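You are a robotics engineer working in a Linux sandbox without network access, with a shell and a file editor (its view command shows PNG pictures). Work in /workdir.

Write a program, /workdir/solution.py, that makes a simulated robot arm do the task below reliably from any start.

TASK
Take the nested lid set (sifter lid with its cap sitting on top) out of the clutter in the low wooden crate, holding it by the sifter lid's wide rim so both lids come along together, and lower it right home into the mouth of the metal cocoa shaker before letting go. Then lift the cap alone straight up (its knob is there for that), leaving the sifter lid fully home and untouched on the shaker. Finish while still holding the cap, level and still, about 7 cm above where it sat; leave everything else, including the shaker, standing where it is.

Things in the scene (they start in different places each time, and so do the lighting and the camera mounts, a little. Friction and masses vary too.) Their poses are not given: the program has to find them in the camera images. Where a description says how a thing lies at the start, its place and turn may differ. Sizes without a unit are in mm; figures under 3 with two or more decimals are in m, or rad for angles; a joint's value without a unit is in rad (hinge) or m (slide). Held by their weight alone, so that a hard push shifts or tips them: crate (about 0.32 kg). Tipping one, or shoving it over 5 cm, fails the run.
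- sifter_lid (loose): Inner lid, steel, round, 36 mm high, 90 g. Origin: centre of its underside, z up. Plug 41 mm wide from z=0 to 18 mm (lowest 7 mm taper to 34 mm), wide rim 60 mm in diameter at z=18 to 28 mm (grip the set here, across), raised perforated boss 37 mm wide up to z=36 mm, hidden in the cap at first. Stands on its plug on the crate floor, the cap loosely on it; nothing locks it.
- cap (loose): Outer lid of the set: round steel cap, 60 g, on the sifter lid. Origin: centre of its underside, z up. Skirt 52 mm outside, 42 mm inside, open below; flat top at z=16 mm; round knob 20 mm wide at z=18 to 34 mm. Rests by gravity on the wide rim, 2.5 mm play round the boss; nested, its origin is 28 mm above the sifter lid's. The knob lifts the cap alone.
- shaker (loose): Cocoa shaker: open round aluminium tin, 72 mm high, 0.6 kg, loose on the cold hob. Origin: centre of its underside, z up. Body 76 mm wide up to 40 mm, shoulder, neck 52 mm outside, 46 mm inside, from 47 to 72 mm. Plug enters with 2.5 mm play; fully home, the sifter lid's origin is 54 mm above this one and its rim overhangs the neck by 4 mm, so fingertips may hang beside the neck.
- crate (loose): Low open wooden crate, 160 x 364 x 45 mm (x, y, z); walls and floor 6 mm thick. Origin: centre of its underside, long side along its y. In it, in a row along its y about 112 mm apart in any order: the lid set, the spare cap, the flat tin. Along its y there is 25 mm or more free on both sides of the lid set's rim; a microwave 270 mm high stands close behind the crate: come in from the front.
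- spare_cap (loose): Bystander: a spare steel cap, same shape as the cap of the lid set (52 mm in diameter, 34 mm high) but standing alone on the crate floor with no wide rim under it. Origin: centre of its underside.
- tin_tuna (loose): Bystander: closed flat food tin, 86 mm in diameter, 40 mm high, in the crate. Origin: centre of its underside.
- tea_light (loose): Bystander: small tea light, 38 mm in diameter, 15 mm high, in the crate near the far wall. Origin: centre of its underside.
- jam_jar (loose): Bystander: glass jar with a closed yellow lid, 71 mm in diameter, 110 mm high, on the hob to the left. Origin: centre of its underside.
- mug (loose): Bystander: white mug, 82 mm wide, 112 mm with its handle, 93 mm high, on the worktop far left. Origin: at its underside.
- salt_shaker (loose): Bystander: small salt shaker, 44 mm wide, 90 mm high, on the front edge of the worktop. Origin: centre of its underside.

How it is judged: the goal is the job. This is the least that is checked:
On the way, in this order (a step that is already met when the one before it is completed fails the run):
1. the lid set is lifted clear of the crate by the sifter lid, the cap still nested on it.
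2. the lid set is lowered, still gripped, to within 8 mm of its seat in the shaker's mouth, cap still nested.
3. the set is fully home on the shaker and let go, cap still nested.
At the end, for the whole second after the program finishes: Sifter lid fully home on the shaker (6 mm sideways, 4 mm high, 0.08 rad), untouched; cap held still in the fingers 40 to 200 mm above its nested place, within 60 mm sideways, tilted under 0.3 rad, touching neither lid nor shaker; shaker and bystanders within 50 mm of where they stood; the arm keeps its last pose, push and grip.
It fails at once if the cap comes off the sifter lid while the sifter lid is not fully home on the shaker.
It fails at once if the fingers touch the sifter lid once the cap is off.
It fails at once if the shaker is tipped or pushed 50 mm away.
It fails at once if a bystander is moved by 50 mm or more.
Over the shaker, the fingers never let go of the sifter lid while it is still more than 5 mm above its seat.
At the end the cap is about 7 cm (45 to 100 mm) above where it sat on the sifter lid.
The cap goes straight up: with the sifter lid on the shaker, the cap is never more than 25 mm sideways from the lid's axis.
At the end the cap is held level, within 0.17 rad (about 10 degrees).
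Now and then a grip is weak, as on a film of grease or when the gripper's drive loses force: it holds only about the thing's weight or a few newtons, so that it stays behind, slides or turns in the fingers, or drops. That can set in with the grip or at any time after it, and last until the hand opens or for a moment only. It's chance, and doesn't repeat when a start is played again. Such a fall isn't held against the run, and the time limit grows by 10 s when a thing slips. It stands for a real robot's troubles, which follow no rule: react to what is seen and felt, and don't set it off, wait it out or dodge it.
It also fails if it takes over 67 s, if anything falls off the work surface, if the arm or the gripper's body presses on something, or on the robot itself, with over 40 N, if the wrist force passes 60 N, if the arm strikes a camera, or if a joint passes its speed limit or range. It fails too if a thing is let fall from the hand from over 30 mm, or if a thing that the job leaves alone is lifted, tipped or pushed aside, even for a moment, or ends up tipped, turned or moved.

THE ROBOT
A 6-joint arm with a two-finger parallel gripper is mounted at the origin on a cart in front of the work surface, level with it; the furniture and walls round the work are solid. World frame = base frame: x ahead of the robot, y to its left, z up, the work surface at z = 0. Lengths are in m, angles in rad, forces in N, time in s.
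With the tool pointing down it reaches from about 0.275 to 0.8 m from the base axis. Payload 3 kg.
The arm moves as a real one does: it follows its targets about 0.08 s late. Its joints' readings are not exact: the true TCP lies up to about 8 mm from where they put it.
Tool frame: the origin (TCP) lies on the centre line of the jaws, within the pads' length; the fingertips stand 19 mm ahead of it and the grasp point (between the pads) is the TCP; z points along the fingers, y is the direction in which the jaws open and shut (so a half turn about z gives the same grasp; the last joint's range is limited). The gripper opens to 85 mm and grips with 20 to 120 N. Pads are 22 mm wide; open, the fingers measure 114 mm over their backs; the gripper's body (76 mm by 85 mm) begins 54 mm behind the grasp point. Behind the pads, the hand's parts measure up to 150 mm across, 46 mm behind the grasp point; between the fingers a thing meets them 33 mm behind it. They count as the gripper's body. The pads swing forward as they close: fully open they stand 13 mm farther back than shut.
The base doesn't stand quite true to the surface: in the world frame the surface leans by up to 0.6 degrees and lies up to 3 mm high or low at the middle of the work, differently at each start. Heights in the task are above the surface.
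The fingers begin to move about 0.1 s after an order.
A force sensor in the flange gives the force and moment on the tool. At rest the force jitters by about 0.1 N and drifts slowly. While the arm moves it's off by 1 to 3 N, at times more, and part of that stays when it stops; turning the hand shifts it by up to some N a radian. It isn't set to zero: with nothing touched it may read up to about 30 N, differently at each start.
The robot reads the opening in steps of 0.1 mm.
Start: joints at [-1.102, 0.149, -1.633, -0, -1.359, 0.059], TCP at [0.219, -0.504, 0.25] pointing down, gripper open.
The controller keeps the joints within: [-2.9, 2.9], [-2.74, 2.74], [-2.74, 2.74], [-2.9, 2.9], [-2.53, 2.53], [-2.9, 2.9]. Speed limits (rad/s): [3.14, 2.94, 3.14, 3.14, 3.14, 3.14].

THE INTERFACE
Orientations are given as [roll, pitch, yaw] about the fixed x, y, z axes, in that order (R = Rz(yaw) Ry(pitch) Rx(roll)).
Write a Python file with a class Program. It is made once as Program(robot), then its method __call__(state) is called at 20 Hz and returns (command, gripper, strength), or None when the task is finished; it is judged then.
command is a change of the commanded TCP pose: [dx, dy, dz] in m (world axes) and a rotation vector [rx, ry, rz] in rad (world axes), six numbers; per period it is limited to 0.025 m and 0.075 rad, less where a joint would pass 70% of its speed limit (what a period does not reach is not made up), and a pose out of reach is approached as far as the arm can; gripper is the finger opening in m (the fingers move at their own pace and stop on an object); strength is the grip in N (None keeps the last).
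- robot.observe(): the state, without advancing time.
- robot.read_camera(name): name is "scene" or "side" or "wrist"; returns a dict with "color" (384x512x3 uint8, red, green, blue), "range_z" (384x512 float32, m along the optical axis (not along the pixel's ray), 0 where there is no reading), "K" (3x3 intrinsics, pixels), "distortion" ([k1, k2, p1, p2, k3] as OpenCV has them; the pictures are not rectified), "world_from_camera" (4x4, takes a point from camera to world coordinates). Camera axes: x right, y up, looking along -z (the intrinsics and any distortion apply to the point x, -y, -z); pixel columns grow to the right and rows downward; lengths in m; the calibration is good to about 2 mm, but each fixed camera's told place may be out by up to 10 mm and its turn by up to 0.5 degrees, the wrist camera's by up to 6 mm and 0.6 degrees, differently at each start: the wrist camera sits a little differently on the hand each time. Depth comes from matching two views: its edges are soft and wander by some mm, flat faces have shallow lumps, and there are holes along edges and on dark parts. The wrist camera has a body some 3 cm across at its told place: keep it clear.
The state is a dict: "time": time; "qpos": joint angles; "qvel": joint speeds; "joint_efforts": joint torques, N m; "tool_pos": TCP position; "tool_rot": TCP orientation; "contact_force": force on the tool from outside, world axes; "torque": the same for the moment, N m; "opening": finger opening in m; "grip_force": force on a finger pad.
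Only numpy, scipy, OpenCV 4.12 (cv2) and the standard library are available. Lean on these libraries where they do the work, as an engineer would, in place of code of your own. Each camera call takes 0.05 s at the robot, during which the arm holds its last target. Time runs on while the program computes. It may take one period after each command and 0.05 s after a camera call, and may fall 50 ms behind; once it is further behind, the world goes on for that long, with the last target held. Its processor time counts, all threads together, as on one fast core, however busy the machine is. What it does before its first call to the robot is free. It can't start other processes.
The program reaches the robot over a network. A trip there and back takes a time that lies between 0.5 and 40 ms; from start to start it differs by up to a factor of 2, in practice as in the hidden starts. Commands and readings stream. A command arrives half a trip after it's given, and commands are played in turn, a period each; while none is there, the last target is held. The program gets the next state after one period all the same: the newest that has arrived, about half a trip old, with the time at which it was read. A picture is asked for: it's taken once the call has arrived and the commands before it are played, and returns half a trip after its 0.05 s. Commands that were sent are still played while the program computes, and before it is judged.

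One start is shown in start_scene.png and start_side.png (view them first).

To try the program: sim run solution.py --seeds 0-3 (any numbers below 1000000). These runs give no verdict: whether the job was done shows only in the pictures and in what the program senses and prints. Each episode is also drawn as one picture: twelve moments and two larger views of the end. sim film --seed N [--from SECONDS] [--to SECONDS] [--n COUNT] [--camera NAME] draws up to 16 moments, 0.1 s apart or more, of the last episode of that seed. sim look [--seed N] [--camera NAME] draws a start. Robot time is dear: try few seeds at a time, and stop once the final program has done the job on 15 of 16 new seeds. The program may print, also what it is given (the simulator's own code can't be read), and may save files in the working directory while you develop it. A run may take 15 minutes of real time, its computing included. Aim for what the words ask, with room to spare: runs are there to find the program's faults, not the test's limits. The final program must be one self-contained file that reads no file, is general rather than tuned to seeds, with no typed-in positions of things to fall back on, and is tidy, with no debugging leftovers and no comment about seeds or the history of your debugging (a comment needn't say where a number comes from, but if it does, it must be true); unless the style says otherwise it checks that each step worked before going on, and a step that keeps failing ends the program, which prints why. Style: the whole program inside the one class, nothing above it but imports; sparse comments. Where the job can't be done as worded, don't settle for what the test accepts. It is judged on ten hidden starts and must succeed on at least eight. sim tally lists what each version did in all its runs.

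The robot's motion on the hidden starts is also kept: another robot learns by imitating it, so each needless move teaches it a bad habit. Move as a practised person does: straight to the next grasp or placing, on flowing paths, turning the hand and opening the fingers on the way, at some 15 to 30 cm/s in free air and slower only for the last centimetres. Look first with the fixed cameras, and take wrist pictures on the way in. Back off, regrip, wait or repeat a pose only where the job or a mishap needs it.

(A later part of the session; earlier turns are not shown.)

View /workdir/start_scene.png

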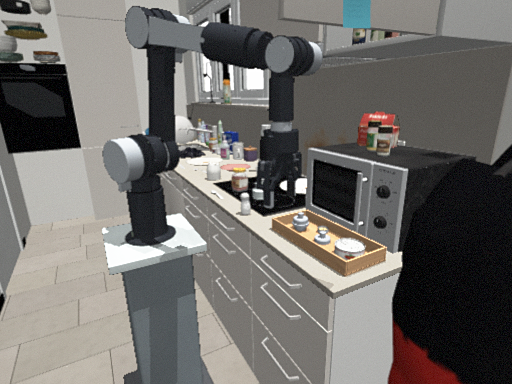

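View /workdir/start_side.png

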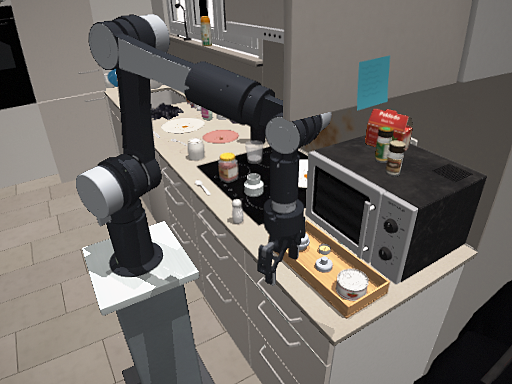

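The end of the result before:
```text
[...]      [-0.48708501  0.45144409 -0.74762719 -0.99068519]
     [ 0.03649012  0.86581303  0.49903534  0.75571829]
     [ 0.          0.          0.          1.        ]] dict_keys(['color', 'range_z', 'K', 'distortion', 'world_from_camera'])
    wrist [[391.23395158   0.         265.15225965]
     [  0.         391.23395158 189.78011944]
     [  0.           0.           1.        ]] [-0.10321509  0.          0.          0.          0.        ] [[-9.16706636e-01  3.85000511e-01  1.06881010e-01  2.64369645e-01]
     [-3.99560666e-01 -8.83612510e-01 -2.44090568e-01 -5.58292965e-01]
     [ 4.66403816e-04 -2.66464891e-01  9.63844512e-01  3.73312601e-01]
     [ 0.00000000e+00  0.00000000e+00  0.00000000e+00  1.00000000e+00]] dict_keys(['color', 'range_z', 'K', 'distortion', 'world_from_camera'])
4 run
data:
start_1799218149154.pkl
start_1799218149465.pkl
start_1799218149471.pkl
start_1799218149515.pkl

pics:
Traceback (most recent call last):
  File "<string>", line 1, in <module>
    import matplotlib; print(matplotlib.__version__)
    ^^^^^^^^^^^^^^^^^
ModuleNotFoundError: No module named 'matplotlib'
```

```bash
cd /workdir; cat > util.py <<'E'
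import numpy as np, cv2, pickle, glob
def cloud(c):
    h,w=c['range_z'].shape
    uv=np.stack(np.meshgrid(np.arange(w),np.arange(h)),-1).reshape(-1,1,2).astype(np.float32)
    n=cv2.undistortPoints(uv,c['K'],np.array(c['distortion'])).reshape(h,w,2)
    z=c['range_z']
    p=np.stack([n[...,0]*z,-n[...,1]*z,-z],-1)
    T=c['world_from_camera']
    return p@T[:3,:3].T+T[:3,3], z>0
def top(c,x0=0.15,x1=0.75,y0=-0.75,y1=0.35,res=0.002,zmax=0.15):
    P,ok=cloud(c); col=c['color'][ok]; P=P[ok]
    m=(P[:,0]>x0)&(P[:,0]<x1)&(P[:,1]>y0)&(P[:,1]<y1)&(P[:,2]<zmax)&(P[:,2]>-0.03)
    P=P[m];col=col[m];o=np.argsort(P[:,2]);P=P[o];col=col[o]
    H=int((x1-x0)/res)+1;W=int((y1-y0)/res)+1
    a=np.zeros((H,W,3),np.uint8);b=a.copy()
    i=((x1-P[:,0])/res).astype(int);j=((y1-P[:,1])/res).astype(int)
    a[i,j]=col[:,::-1]
    b[i,j]=cv2.applyColorMap(np.clip((P[:,2]+.01)/(zmax)*255,0,255).astype(np.uint8)[:,None],cv2.COLORMAP_TURBO)[:,0]
    return a,b
E
cat > v.py <<'E'
from util import *
fs=sorted(glob.glob('data/start*'))
rows=[];r2=[]
for f in fs:
    d=pickle.load(open(f,'rb'))
    rows.append(np.hstack([cv2.resize(d['scene']['color'][150:300,190:410,::-1],(660,450),interpolation=cv2.INTER_CUBIC),cv2.resize(d['side']['color'][130:330,170:410,::-1],(540,450),interpolation=cv2.INTER_CUBIC),cv2.resize(d['wrist']['color'][...,::-1],(600,450))]))
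    r2.append(np.hstack([top(d[n])[1] for n in('scene','side','wrist')]))
cv2.imwrite('a.png',np.vstack(rows));cv2.imwrite('b.png',np.vstack(r2))
E
python3 v.py
```

View /workdir/a.png

View /workdir/b.png

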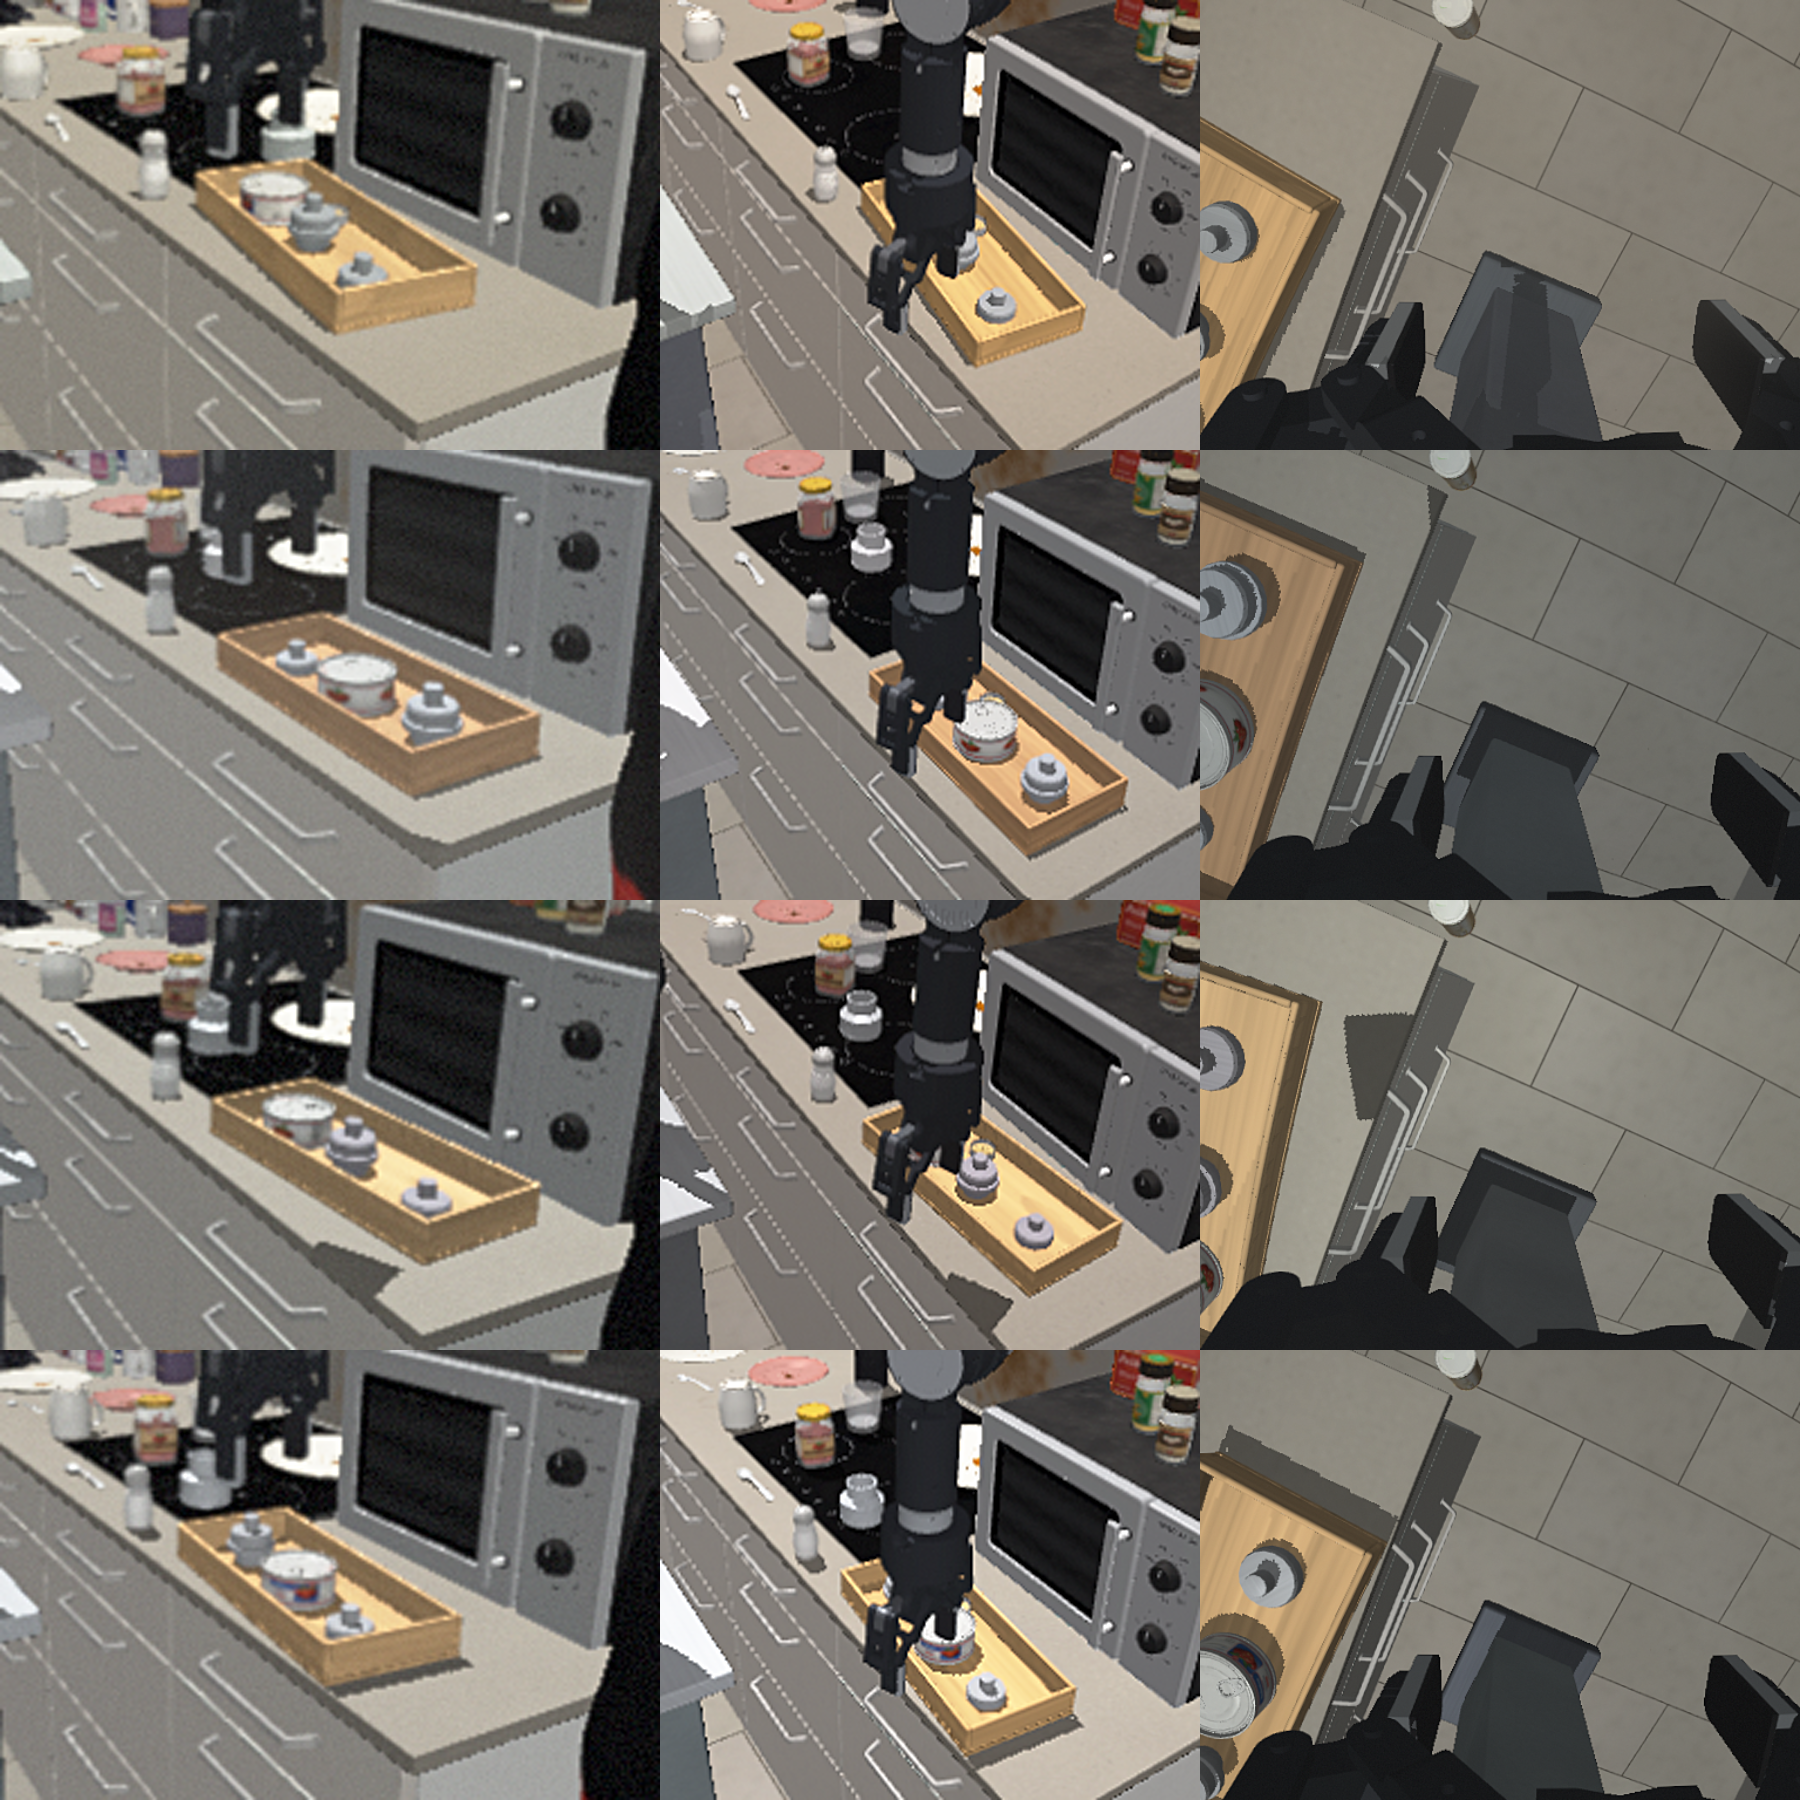

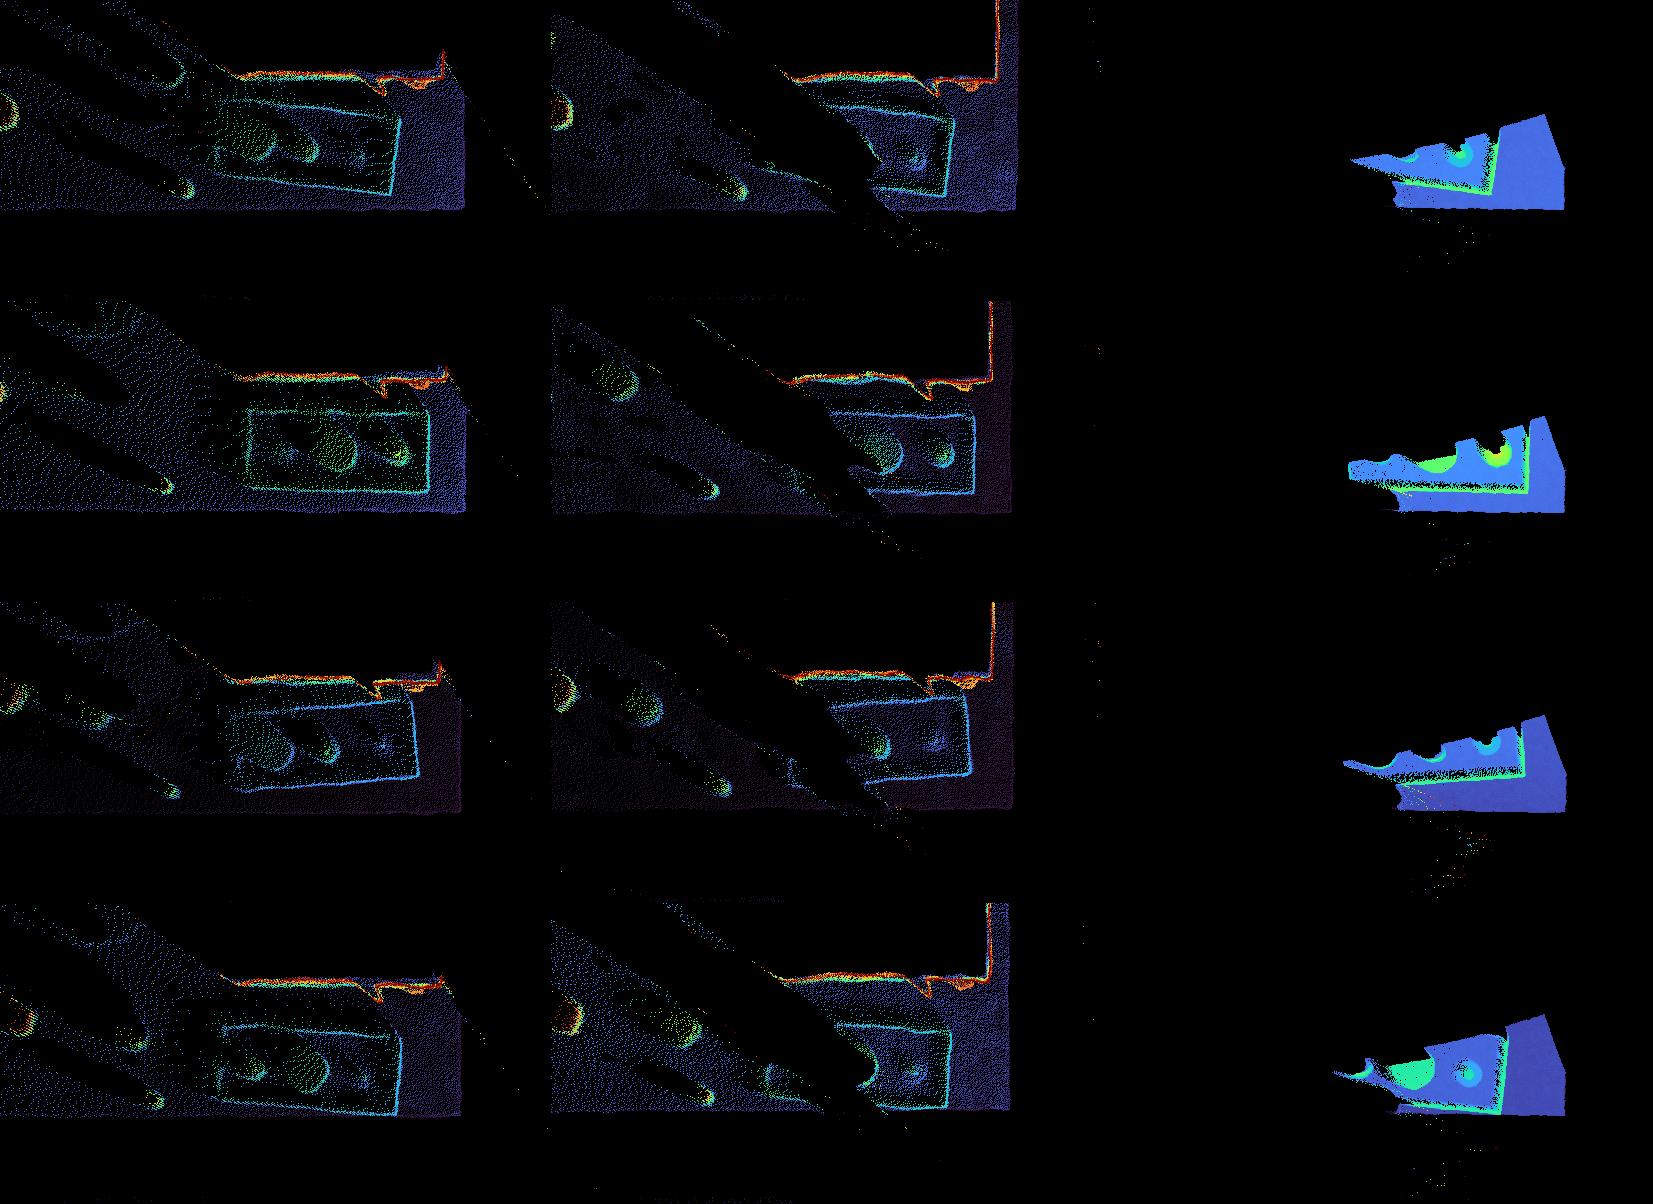

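```bash
cd /workdir; sed -i '/print/d;/for n in ("scene","side","wrist"):$/d' probe.py; cat probe.py; mv data/start_* /tmp/; i=0; for f in /tmp/start_*.pkl; do mv $f data/s$(printf %02d $i).pkl; i=$((i+1)); done
for s in $(seq 4 15); do sim run probe.py --seeds $s >/dev/null; mv data/start_* data/s$(printf %02d $s).pkl; done
cat > v.py <<'E'
from util import *
fs=sorted(glob.glob('data/s??.pkl'))
t=[];u=[]
for f in fs:
    d=pickle.load(open(f,'rb'))
    t.append(np.hstack([cv2.resize(d['scene']['color'][150:290,200:400,::-1],(300,210),interpolation=cv2.INTER_CUBIC),cv2.resize(d['side']['color'][120:330,170:410,::-1],(240,210),interpolation=cv2.INTER_CUBIC)]))
    u.append(np.maximum(*[top(d[n],x0=0.3,x1=0.8,y0=-0.6,y1=0.45,zmax=0.2)[1] for n in('scene','side')]))
t+=[t[0]*0]*2;u+=[u[0]*0]*2
cv2.imwrite('a.png',np.vstack([np.hstack(t[i:i+3]) for i in range(0,18,3)]));cv2.imwrite('b.png',np.vstack([np.hstack(u[i:i+3]) for i in range(0,18,3)]))
E
python3 v.py
```

View /workdir/a.png

View /workdir/b.png

```text
import numpy as np, pickle, time
class Program:
    def __init__(s, robot):
        s.r=robot
    def __call__(s, st):
        d={n:s.r.read_camera(n) for n in ("scene","side","wrist")}
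        d['st']=st
        pickle.dump(d,open('/workdir/data/start_%d.pkl'%(time.time()*1000),'wb'))
        return None
```

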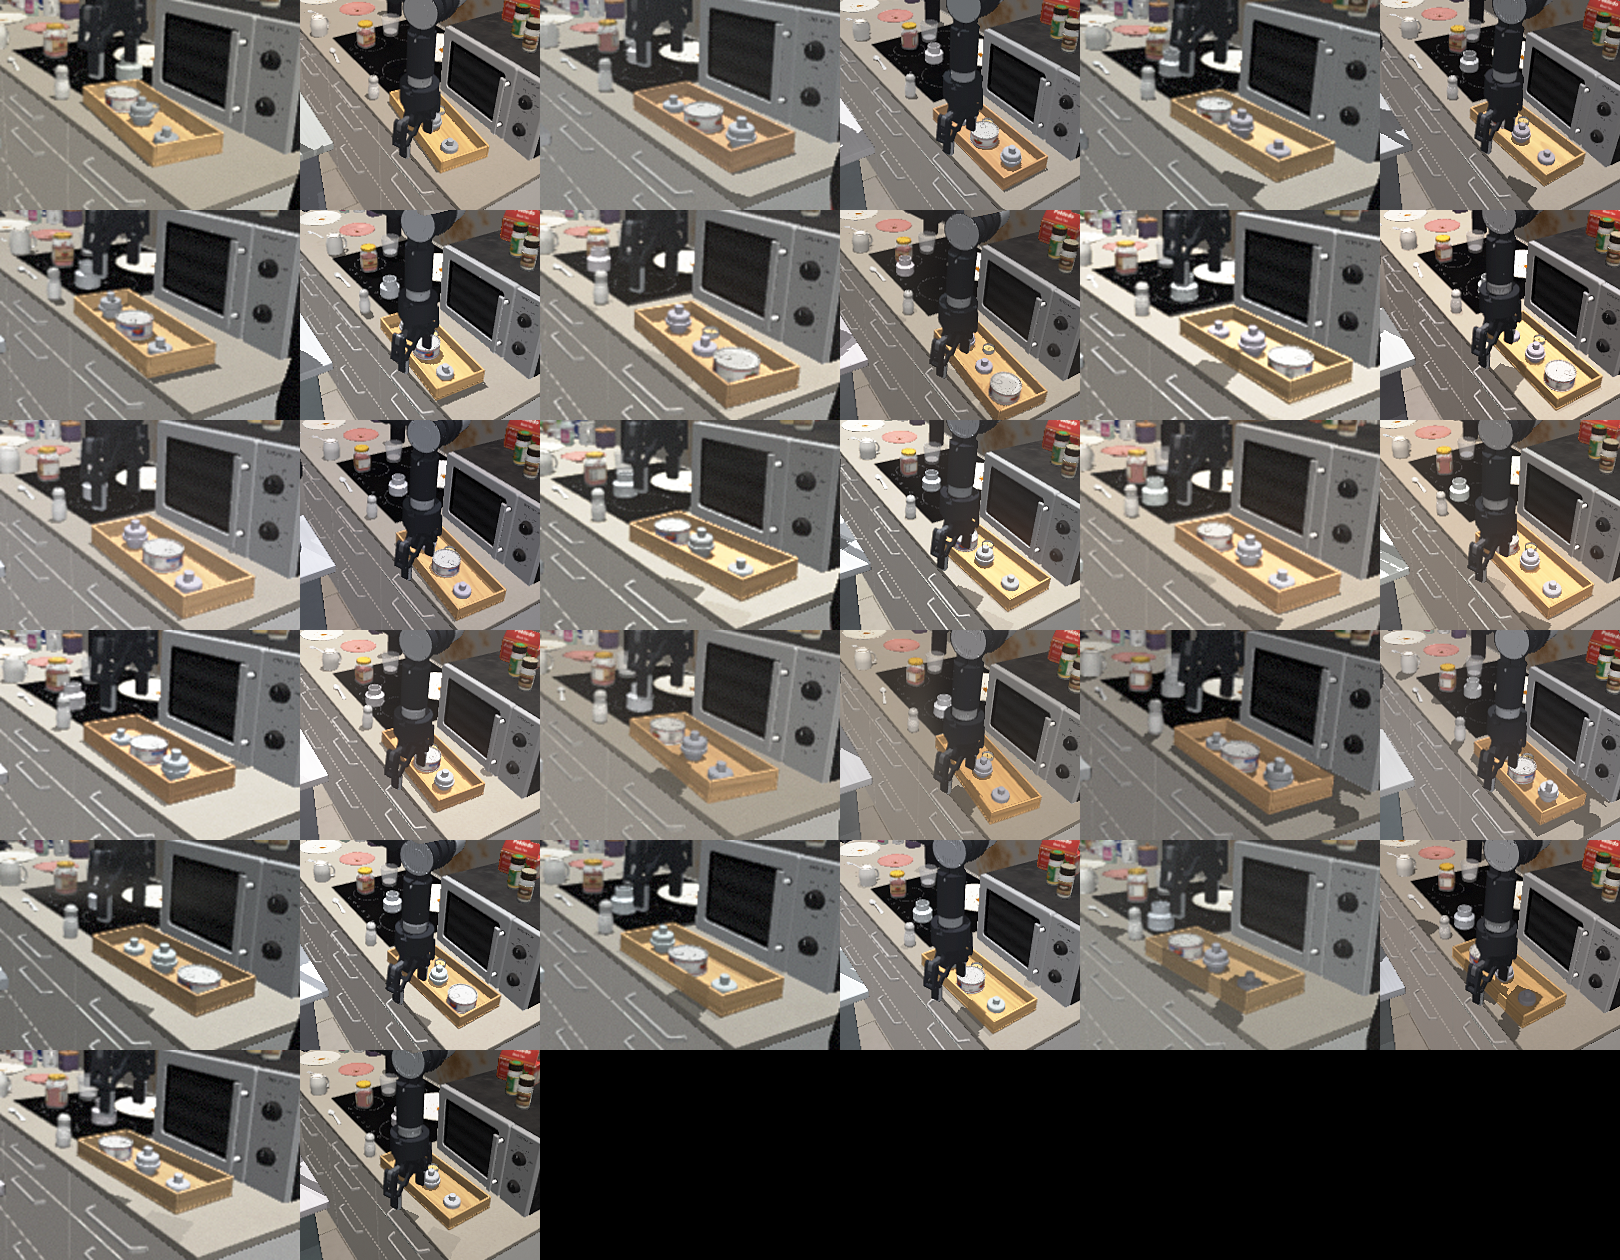

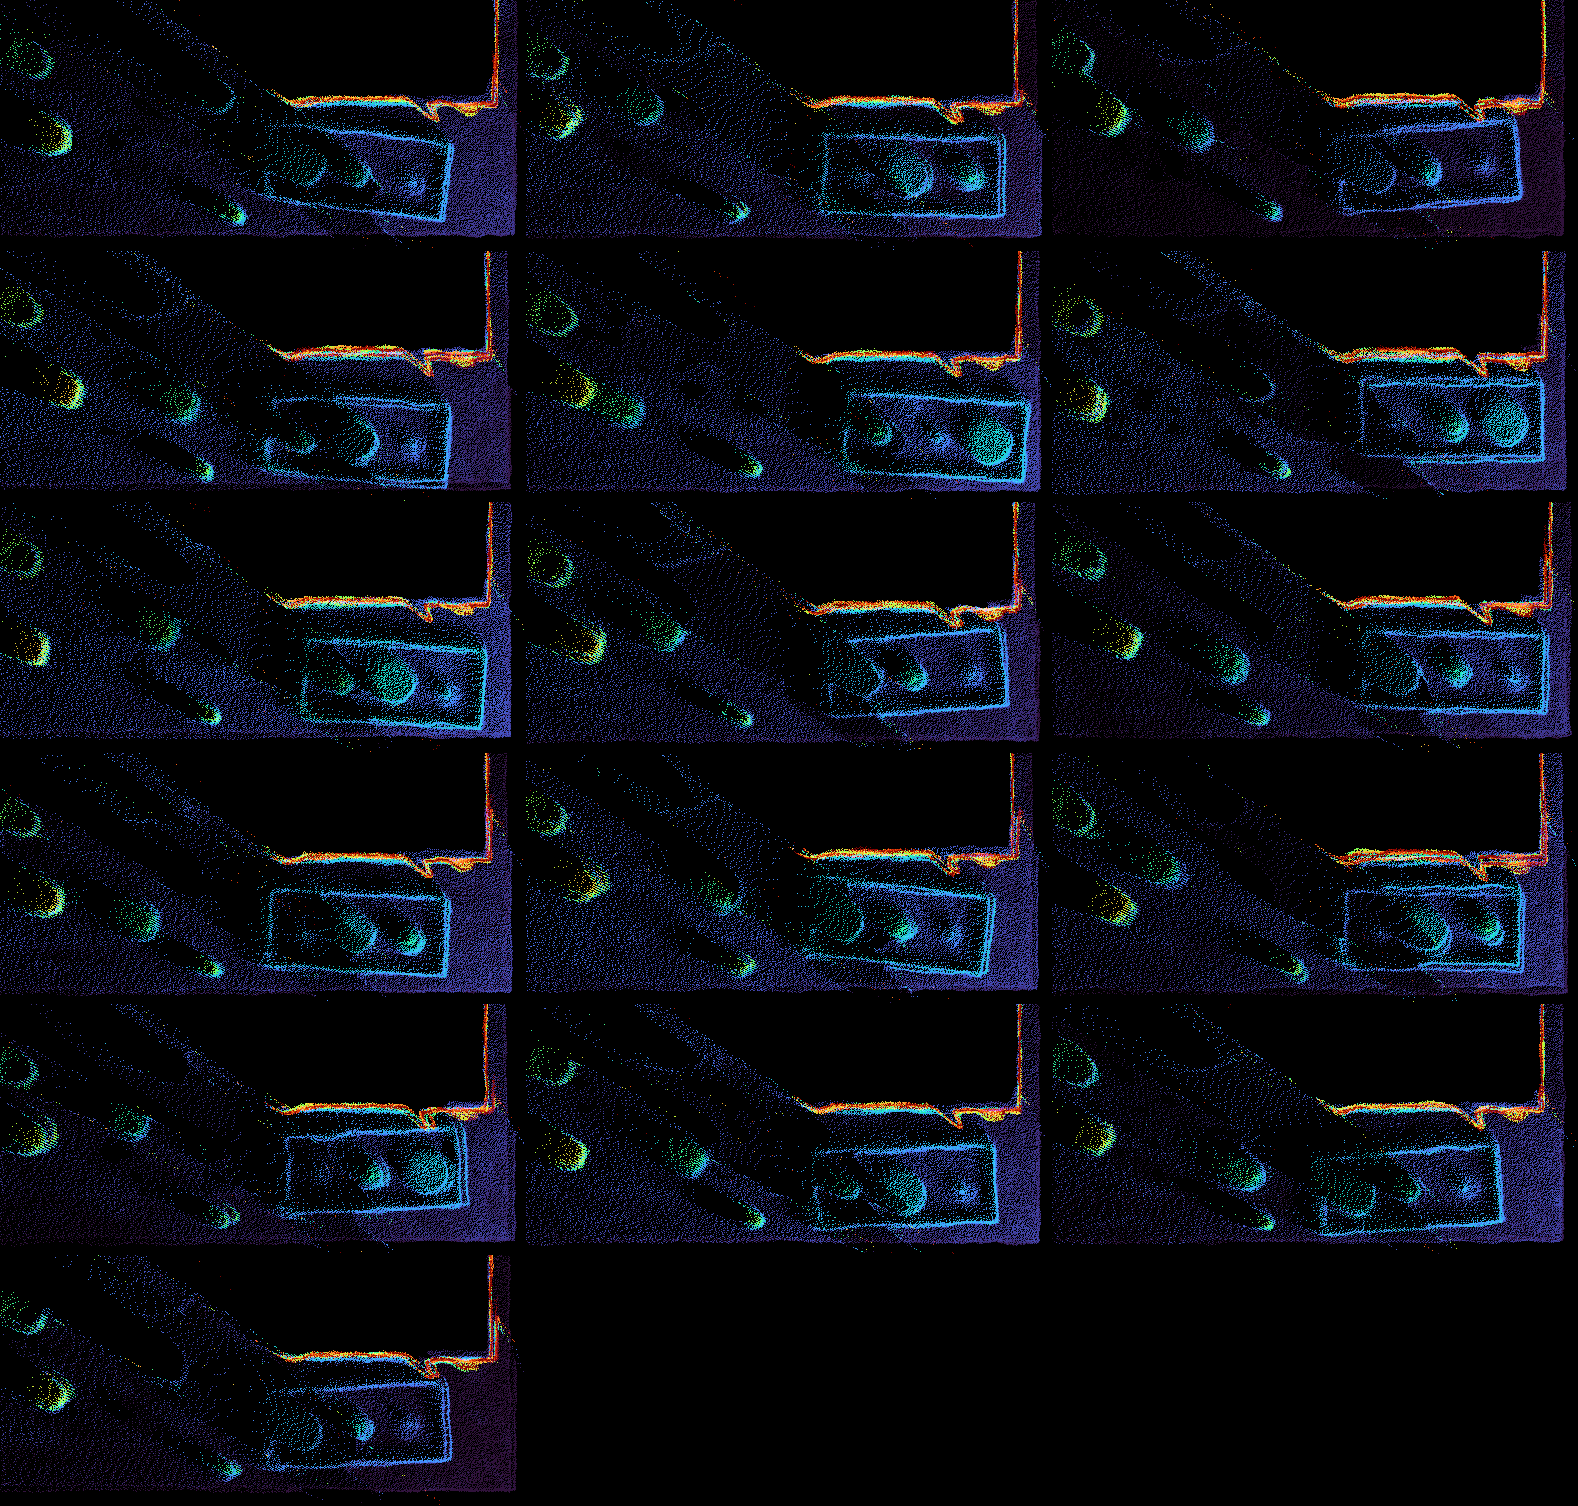

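```bash
cd /workdir; cat > coarse.py <<'E'
import numpy as np, cv2
from scipy.optimize import least_squares
class Coarse:
    SET = [(0.0205, 0.010), (0.0205, 0.018), (0.030, 0.018), (0.030, 0.028), (0.026, 0.028), (0.026, 0.044), (0.010, 0.044), (0.010, 0.062), (0.0, 0.062)]
    SHAKER = [(0.038, 0.008), (0.038, 0.040), (0.026, 0.047), (0.026, 0.072), (0.023, 0.072)]
    def __init__(self): self.rays={}
    def unpack(self,name,v):
        if name not in self.rays:
            uv=np.stack(np.meshgrid(np.arange(512.),np.arange(384.)),-1).reshape(-1,1,2)
            n=cv2.undistortPoints(uv,v['K'],np.array(v['distortion'])).reshape(384,512,2)
            self.rays[name]=np.dstack([n[...,0],-n[...,1],-np.ones((384,512))]).astype(np.float32)
        T=v['world_from_camera'].copy()
        ok=v['range_z']>0
        P=(self.rays[name]*v['range_z'][...,None])[ok]@T[:3,:3].T+T[:3,3]
        m=(np.hypot(P[:,0],P[:,1])<0.85)&(P[:,0]>0.25)&(P[:,2]>-0.03)&(P[:,2]<0.33)
        P=P[m]; col=v['color'][ok][m]
        q=P[np.abs(P[:,2])<0.025][::3]
        A=np.c_[q[:,:2],np.ones(len(q))]
        pl=np.array([0,0,np.median(q[:,2])])
        for tol in (0.01,0.006,0.004,0.003):
            k=np.abs(A@pl-q[:,2])<tol
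            pl=np.linalg.lstsq(A[k],q[k,2],rcond=None)[0]
        P[:,2]-=P[:,:2]@pl[:2]+pl[2]
        return dict(v,points=P,colors=col,plane=pl)
    def project(self,v,P):
        T=v['world_from_camera'];K=v['K']
        c=(P-T[:3,3])@T[:3,:3]
        d=-c[...,2];x=c[...,0]/d;y=-c[...,1]/d
        r2=x*x+y*y;k=v['distortion']
        s=1+r2*(k[0]+r2*(k[1]+r2*k[4]))
        return K[0,0]*x*s+K[0,2],K[1,1]*y*s+K[1,2],d
    def crate(self,views):
        P=np.vstack([v['points'] for v in views]);c=np.vstack([v['colors'] for v in views])
        h=cv2.cvtColor(c[None],cv2.COLOR_RGB2HSV)[0]
        P=P[(h[:,0]>6)&(h[:,0]<26)&(h[:,1]>75)&(h[:,2]>40)&(P[:,2]>0.02)&(P[:,2]<0.05),:2]
        P=P[np.linalg.norm(P-np.median(P,0),axis=1)<0.35]
        def res(p):
            c,s=np.cos(p[2]),np.sin(p[2])
            return (np.abs((P-p[:2])@np.array([[c,-s],[s,c]]))-[0.078,0.18]).max(1)
        (x,y),(w,l),a=cv2.minAreaRect(P.astype(np.float32))
        a=np.radians(a if w<l else a-90); a=(a+np.pi/2)%np.pi-np.pi/2
        f=least_squares(res,[x,y,a],loss='soft_l1',f_scale=0.004)
        return f.x,np.mean(np.abs(f.fun)<0.008),len(P)
    def match(self,v,profile,xy,z0):
        T=v['world_from_camera']
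        prof=np.array(profile)
        zs=np.arange(prof[0,1]+0.002,prof[-1,1],0.007)
        rs=np.interp(zs,prof[:,1],prof[:,0])
        az=np.arctan2(*(T[:2,3]-xy.mean(0))[::-1])
        def ring(r,z,a): 
            r,z,a=np.broadcast_arrays(np.array(r)[:,None],np.array(z)[:,None],np.array(a)+az)
            return np.stack([r*np.cos(a),r*np.sin(a),z],-1).reshape(-1,3)
        solid=ring(rs,zs,[-0.9,-0.4,0,0.4,0.9])
        top=prof[-1,1]
        free=np.vstack([ring(rs[2:]+0.014,zs[2:],[-1.57,1.57]),ring([0.0,0.015,0.0],[top+0.022,top+0.022,top+0.035],[-1.57,1.57,3.14])])
        M=np.vstack([solid,free])
        C=np.c_[xy,xy@v['plane'][:2]+v['plane'][2]+z0]
        u,w,d=self.project(v,(C[:,None]+M))
        seen=cv2.remap(v['range_z'],u.astype(np.float32),w.astype(np.float32),cv2.INTER_NEAREST)
        e=np.where(seen>0,seen-d,-1)
        n=len(solid)
        s=np.where(e[:,:n]<-0.04,0,1-np.minimum(np.abs(e[:,:n])/0.012,2)).mean(1)
        f=(np.abs(e[:,n:]+0.01)<0.025).mean(1)
        return s-f
if __name__=='__main__':
    import pickle,glob,time
    from util import top
    c=Coarse();U=[]
    for f in sorted(glob.glob('data/s??.pkl')):
        d=pickle.load(open(f,'rb'));t=time.process_time()
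        V=[c.unpack(n,d[n]) for n in('scene','side')]
        t1=time.process_time()
        cr,q,n=c.crate(V)
        t2=time.process_time()
        g=np.mgrid[-0.05:0.051:0.005,-0.15:0.151:0.005].reshape(2,-1).T
        R=np.array([[np.cos(cr[2]),-np.sin(cr[2])],[np.sin(cr[2]),np.cos(cr[2])]])
        xy=g@R.T+cr[:2]
        S=[c.match(v,c.SET,xy,0.006) for v in V];s=sum(S);i=s.argmax();far=np.linalg.norm(xy-xy[i],axis=1)>0.05
        print(f[-7:-4],cr.round(3),round(q,2),'set',xy[i].round(3),g[i].round(3),np.round([S[0][i],S[1][i],s[far].max()],2),end=' ');a=xy[i]
        P=np.vstack([v['points'] for v in V]);P=P[(P[:,2]>0.02)&(P[:,2]<0.075)]
        xy=np.unique(np.round((P[:,:2]+0.03*(lambda u:u/np.linalg.norm(u,axis=1)[:,None])(P[:,:2]-V[0]['world_from_camera'][:2,3]))/0.006),axis=0)*0.006
        xy=xy[(np.abs((xy-cr[:2])@R)-[0.1,0.2]).max(1)>0]
        S=[c.match(v,c.SHAKER,xy,0.0) for v in V];s=sum(S);i=s.argmax();far=np.linalg.norm(xy-xy[i],axis=1)>0.05
        print('sh',len(xy),xy[i].round(3),np.round([S[0][i],S[1][i],s[far].max()],2),xy[far][s[far].argmax()].round(2),np.round([t1-t,t2-t1,time.process_time()-t2],2))
        im=np.maximum(*[top(d[n],x0=0.3,x1=0.8,y0=-0.6,y1=0.45,zmax=0.2)[1] for n in('scene','side')])
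        for p,r in((a,15),(xy[i],19)): cv2.circle(im,(int((0.45-p[1])/.002),int((0.8-p[0])/.002)),r,(255,255,255))
        U.append(im)
    U+=[U[0]*0]*2
    cv2.imwrite('b.png',np.vstack([np.hstack(U[i:i+3]) for i in range(0,18,3)]))
E
OMP_NUM_THREADS=1 python3 coarse.py
```

View /workdir/b.png

```text
s00 [ 0.459 -0.263 -0.123] 0.85 set [ 0.454 -0.258] [-0.005  0.005] [ 0.46 -0.02 -0.11] sh 935 [0.39 0.57] [0.2  0.4  0.22] [0.61 0.02] [0.12 0.02 0.03]
s01 [ 0.449 -0.321 -0.026] 0.79 set [ 0.451 -0.436] [ 0.005 -0.115] [ 0.35  0.15 -0.27] sh 1050 [0.588 0.216] [-0.13  0.67  0.42] [0.42 0.61] [0.07 0.01 0.05]
s02 [ 0.467 -0.301  0.087] 0.8 set [ 0.462 -0.302] [-0.005  0.   ] [ 0.33  0.55 -0.17] sh 1076 [0.534 0.168] [0.43 0.35 0.3 ] [0.68 0.4 ] [0.09 0.01 0.03]
s03 [ 0.422 -0.266 -0.067] 0.78 set [ 0.425 -0.151] [-0.005  0.115] [0.34 0.02 0.21] sh 1083 [0.468 0.564] [0.31 0.42 0.68] [0.49 0.09] [0.07 0.02 0.04]
s04 [ 0.429 -0.368 -0.066] 0.85 set [ 0.442 -0.249] [0.005 0.12 ] [ 0.55  0.   -0.3 ] sh 1114 [0.486 0.258] [0.26 0.55 0.76] [0.41 0.57] [0.07 0.02 0.03]
s05 [ 0.463 -0.35  -0.004] 0.78 set [ 0.453 -0.35 ] [-0.01  0.  ] [ 0.33  0.33 -0.33] sh 1131 [0.414 0.606] [0.14 0.16 0.1 ] [0.53 0.04] [0.08 0.02 0.04]
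s06 [ 0.437 -0.337 -0.064] 0.85 set [ 0.444 -0.227] [0.   0.11] [ 0.46  0.   -0.1 ] sh 1114 [0.546 0.132] [0.03 0.71 0.21] [0.44 0.58] [0.07 0.02 0.04]
s07 [ 0.457 -0.329  0.07 ] 0.85 set [ 0.452 -0.319] [-0.005  0.01 ] [ 0.19  0.52 -0.2 ] sh 1128 [0.546 0.174] [0.33 0.36 0.44] [0.43 0.6 ] [0.07 0.02 0.04]
s08 [ 0.461 -0.355 -0.021] 0.8 set [ 0.466 -0.355] [0.005 0.   ] [ 0.32  0.14 -0.21] sh 1170 [0.48  0.096] [0.49 0.35 0.41] [0.43 0.59] [0.07 0.02 0.03]
s09 [ 0.441 -0.263 -0.052] 0.83 set [ 0.426 -0.367] [-0.01  -0.105] [0.41 0.58 0.17] sh 1139 [0.462 0.174] [0.26 0.55 0.61] [0.43 0.58] [0.07 0.01 0.04]
s10 [ 0.454 -0.294 -0.118] 0.8 set [ 0.453 -0.299] [ 0.    -0.005] [ 0.46  0.15 -0.16] sh 1079 [0.672 0.402] [-0.13  0.38  0.13] [0.52 0.05] [0.05 0.01 0.04]
s11 [ 0.45  -0.309  0.011] 0.66 set [ 0.451 -0.419] [ 0.   -0.11] [ 0.01  0.42 -0.25] sh 1263 [0.576 0.228] [0.02 0.4  0.26] [0.42 0.6 ] [0.07 0.02 0.04]
s12 [ 0.465 -0.297  0.056] 0.75 set [ 0.46  -0.292] [-0.005  0.005] [ 0.26  0.39 -0.47] sh 1127 [0.564 0.192] [-0.16  0.57  0.11] [0.41 0.62] [0.06 0.01 0.03]
s13 [ 0.434 -0.308  0.039] 0.83 set [ 0.435 -0.188] [0.005 0.12 ] [ 0.3   0.   -0.18] sh 1100 [0.498 0.126] [0.45 0.43 0.28] [0.67 0.39] [0.06 0.02 0.04]
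s14 [ 0.429 -0.265  0.075] 0.83 set [ 0.433 -0.255] [0.005 0.01 ] [ 0.45 -0.02 -0.18] sh 1099 [0.468 0.066] [0.5  0.55 0.57] [0.43 0.6 ] [0.07 0.01 0.03]
s15 [ 0.459 -0.262  0.053] 0.83 set [ 0.459 -0.262] [0. 0.] [ 0.28  0.42 -0.17] sh 1025 [0.684 0.396] [ 0.12  0.18 -0.02] [0.4  0.61] [0.07 0.01 0.03]
```

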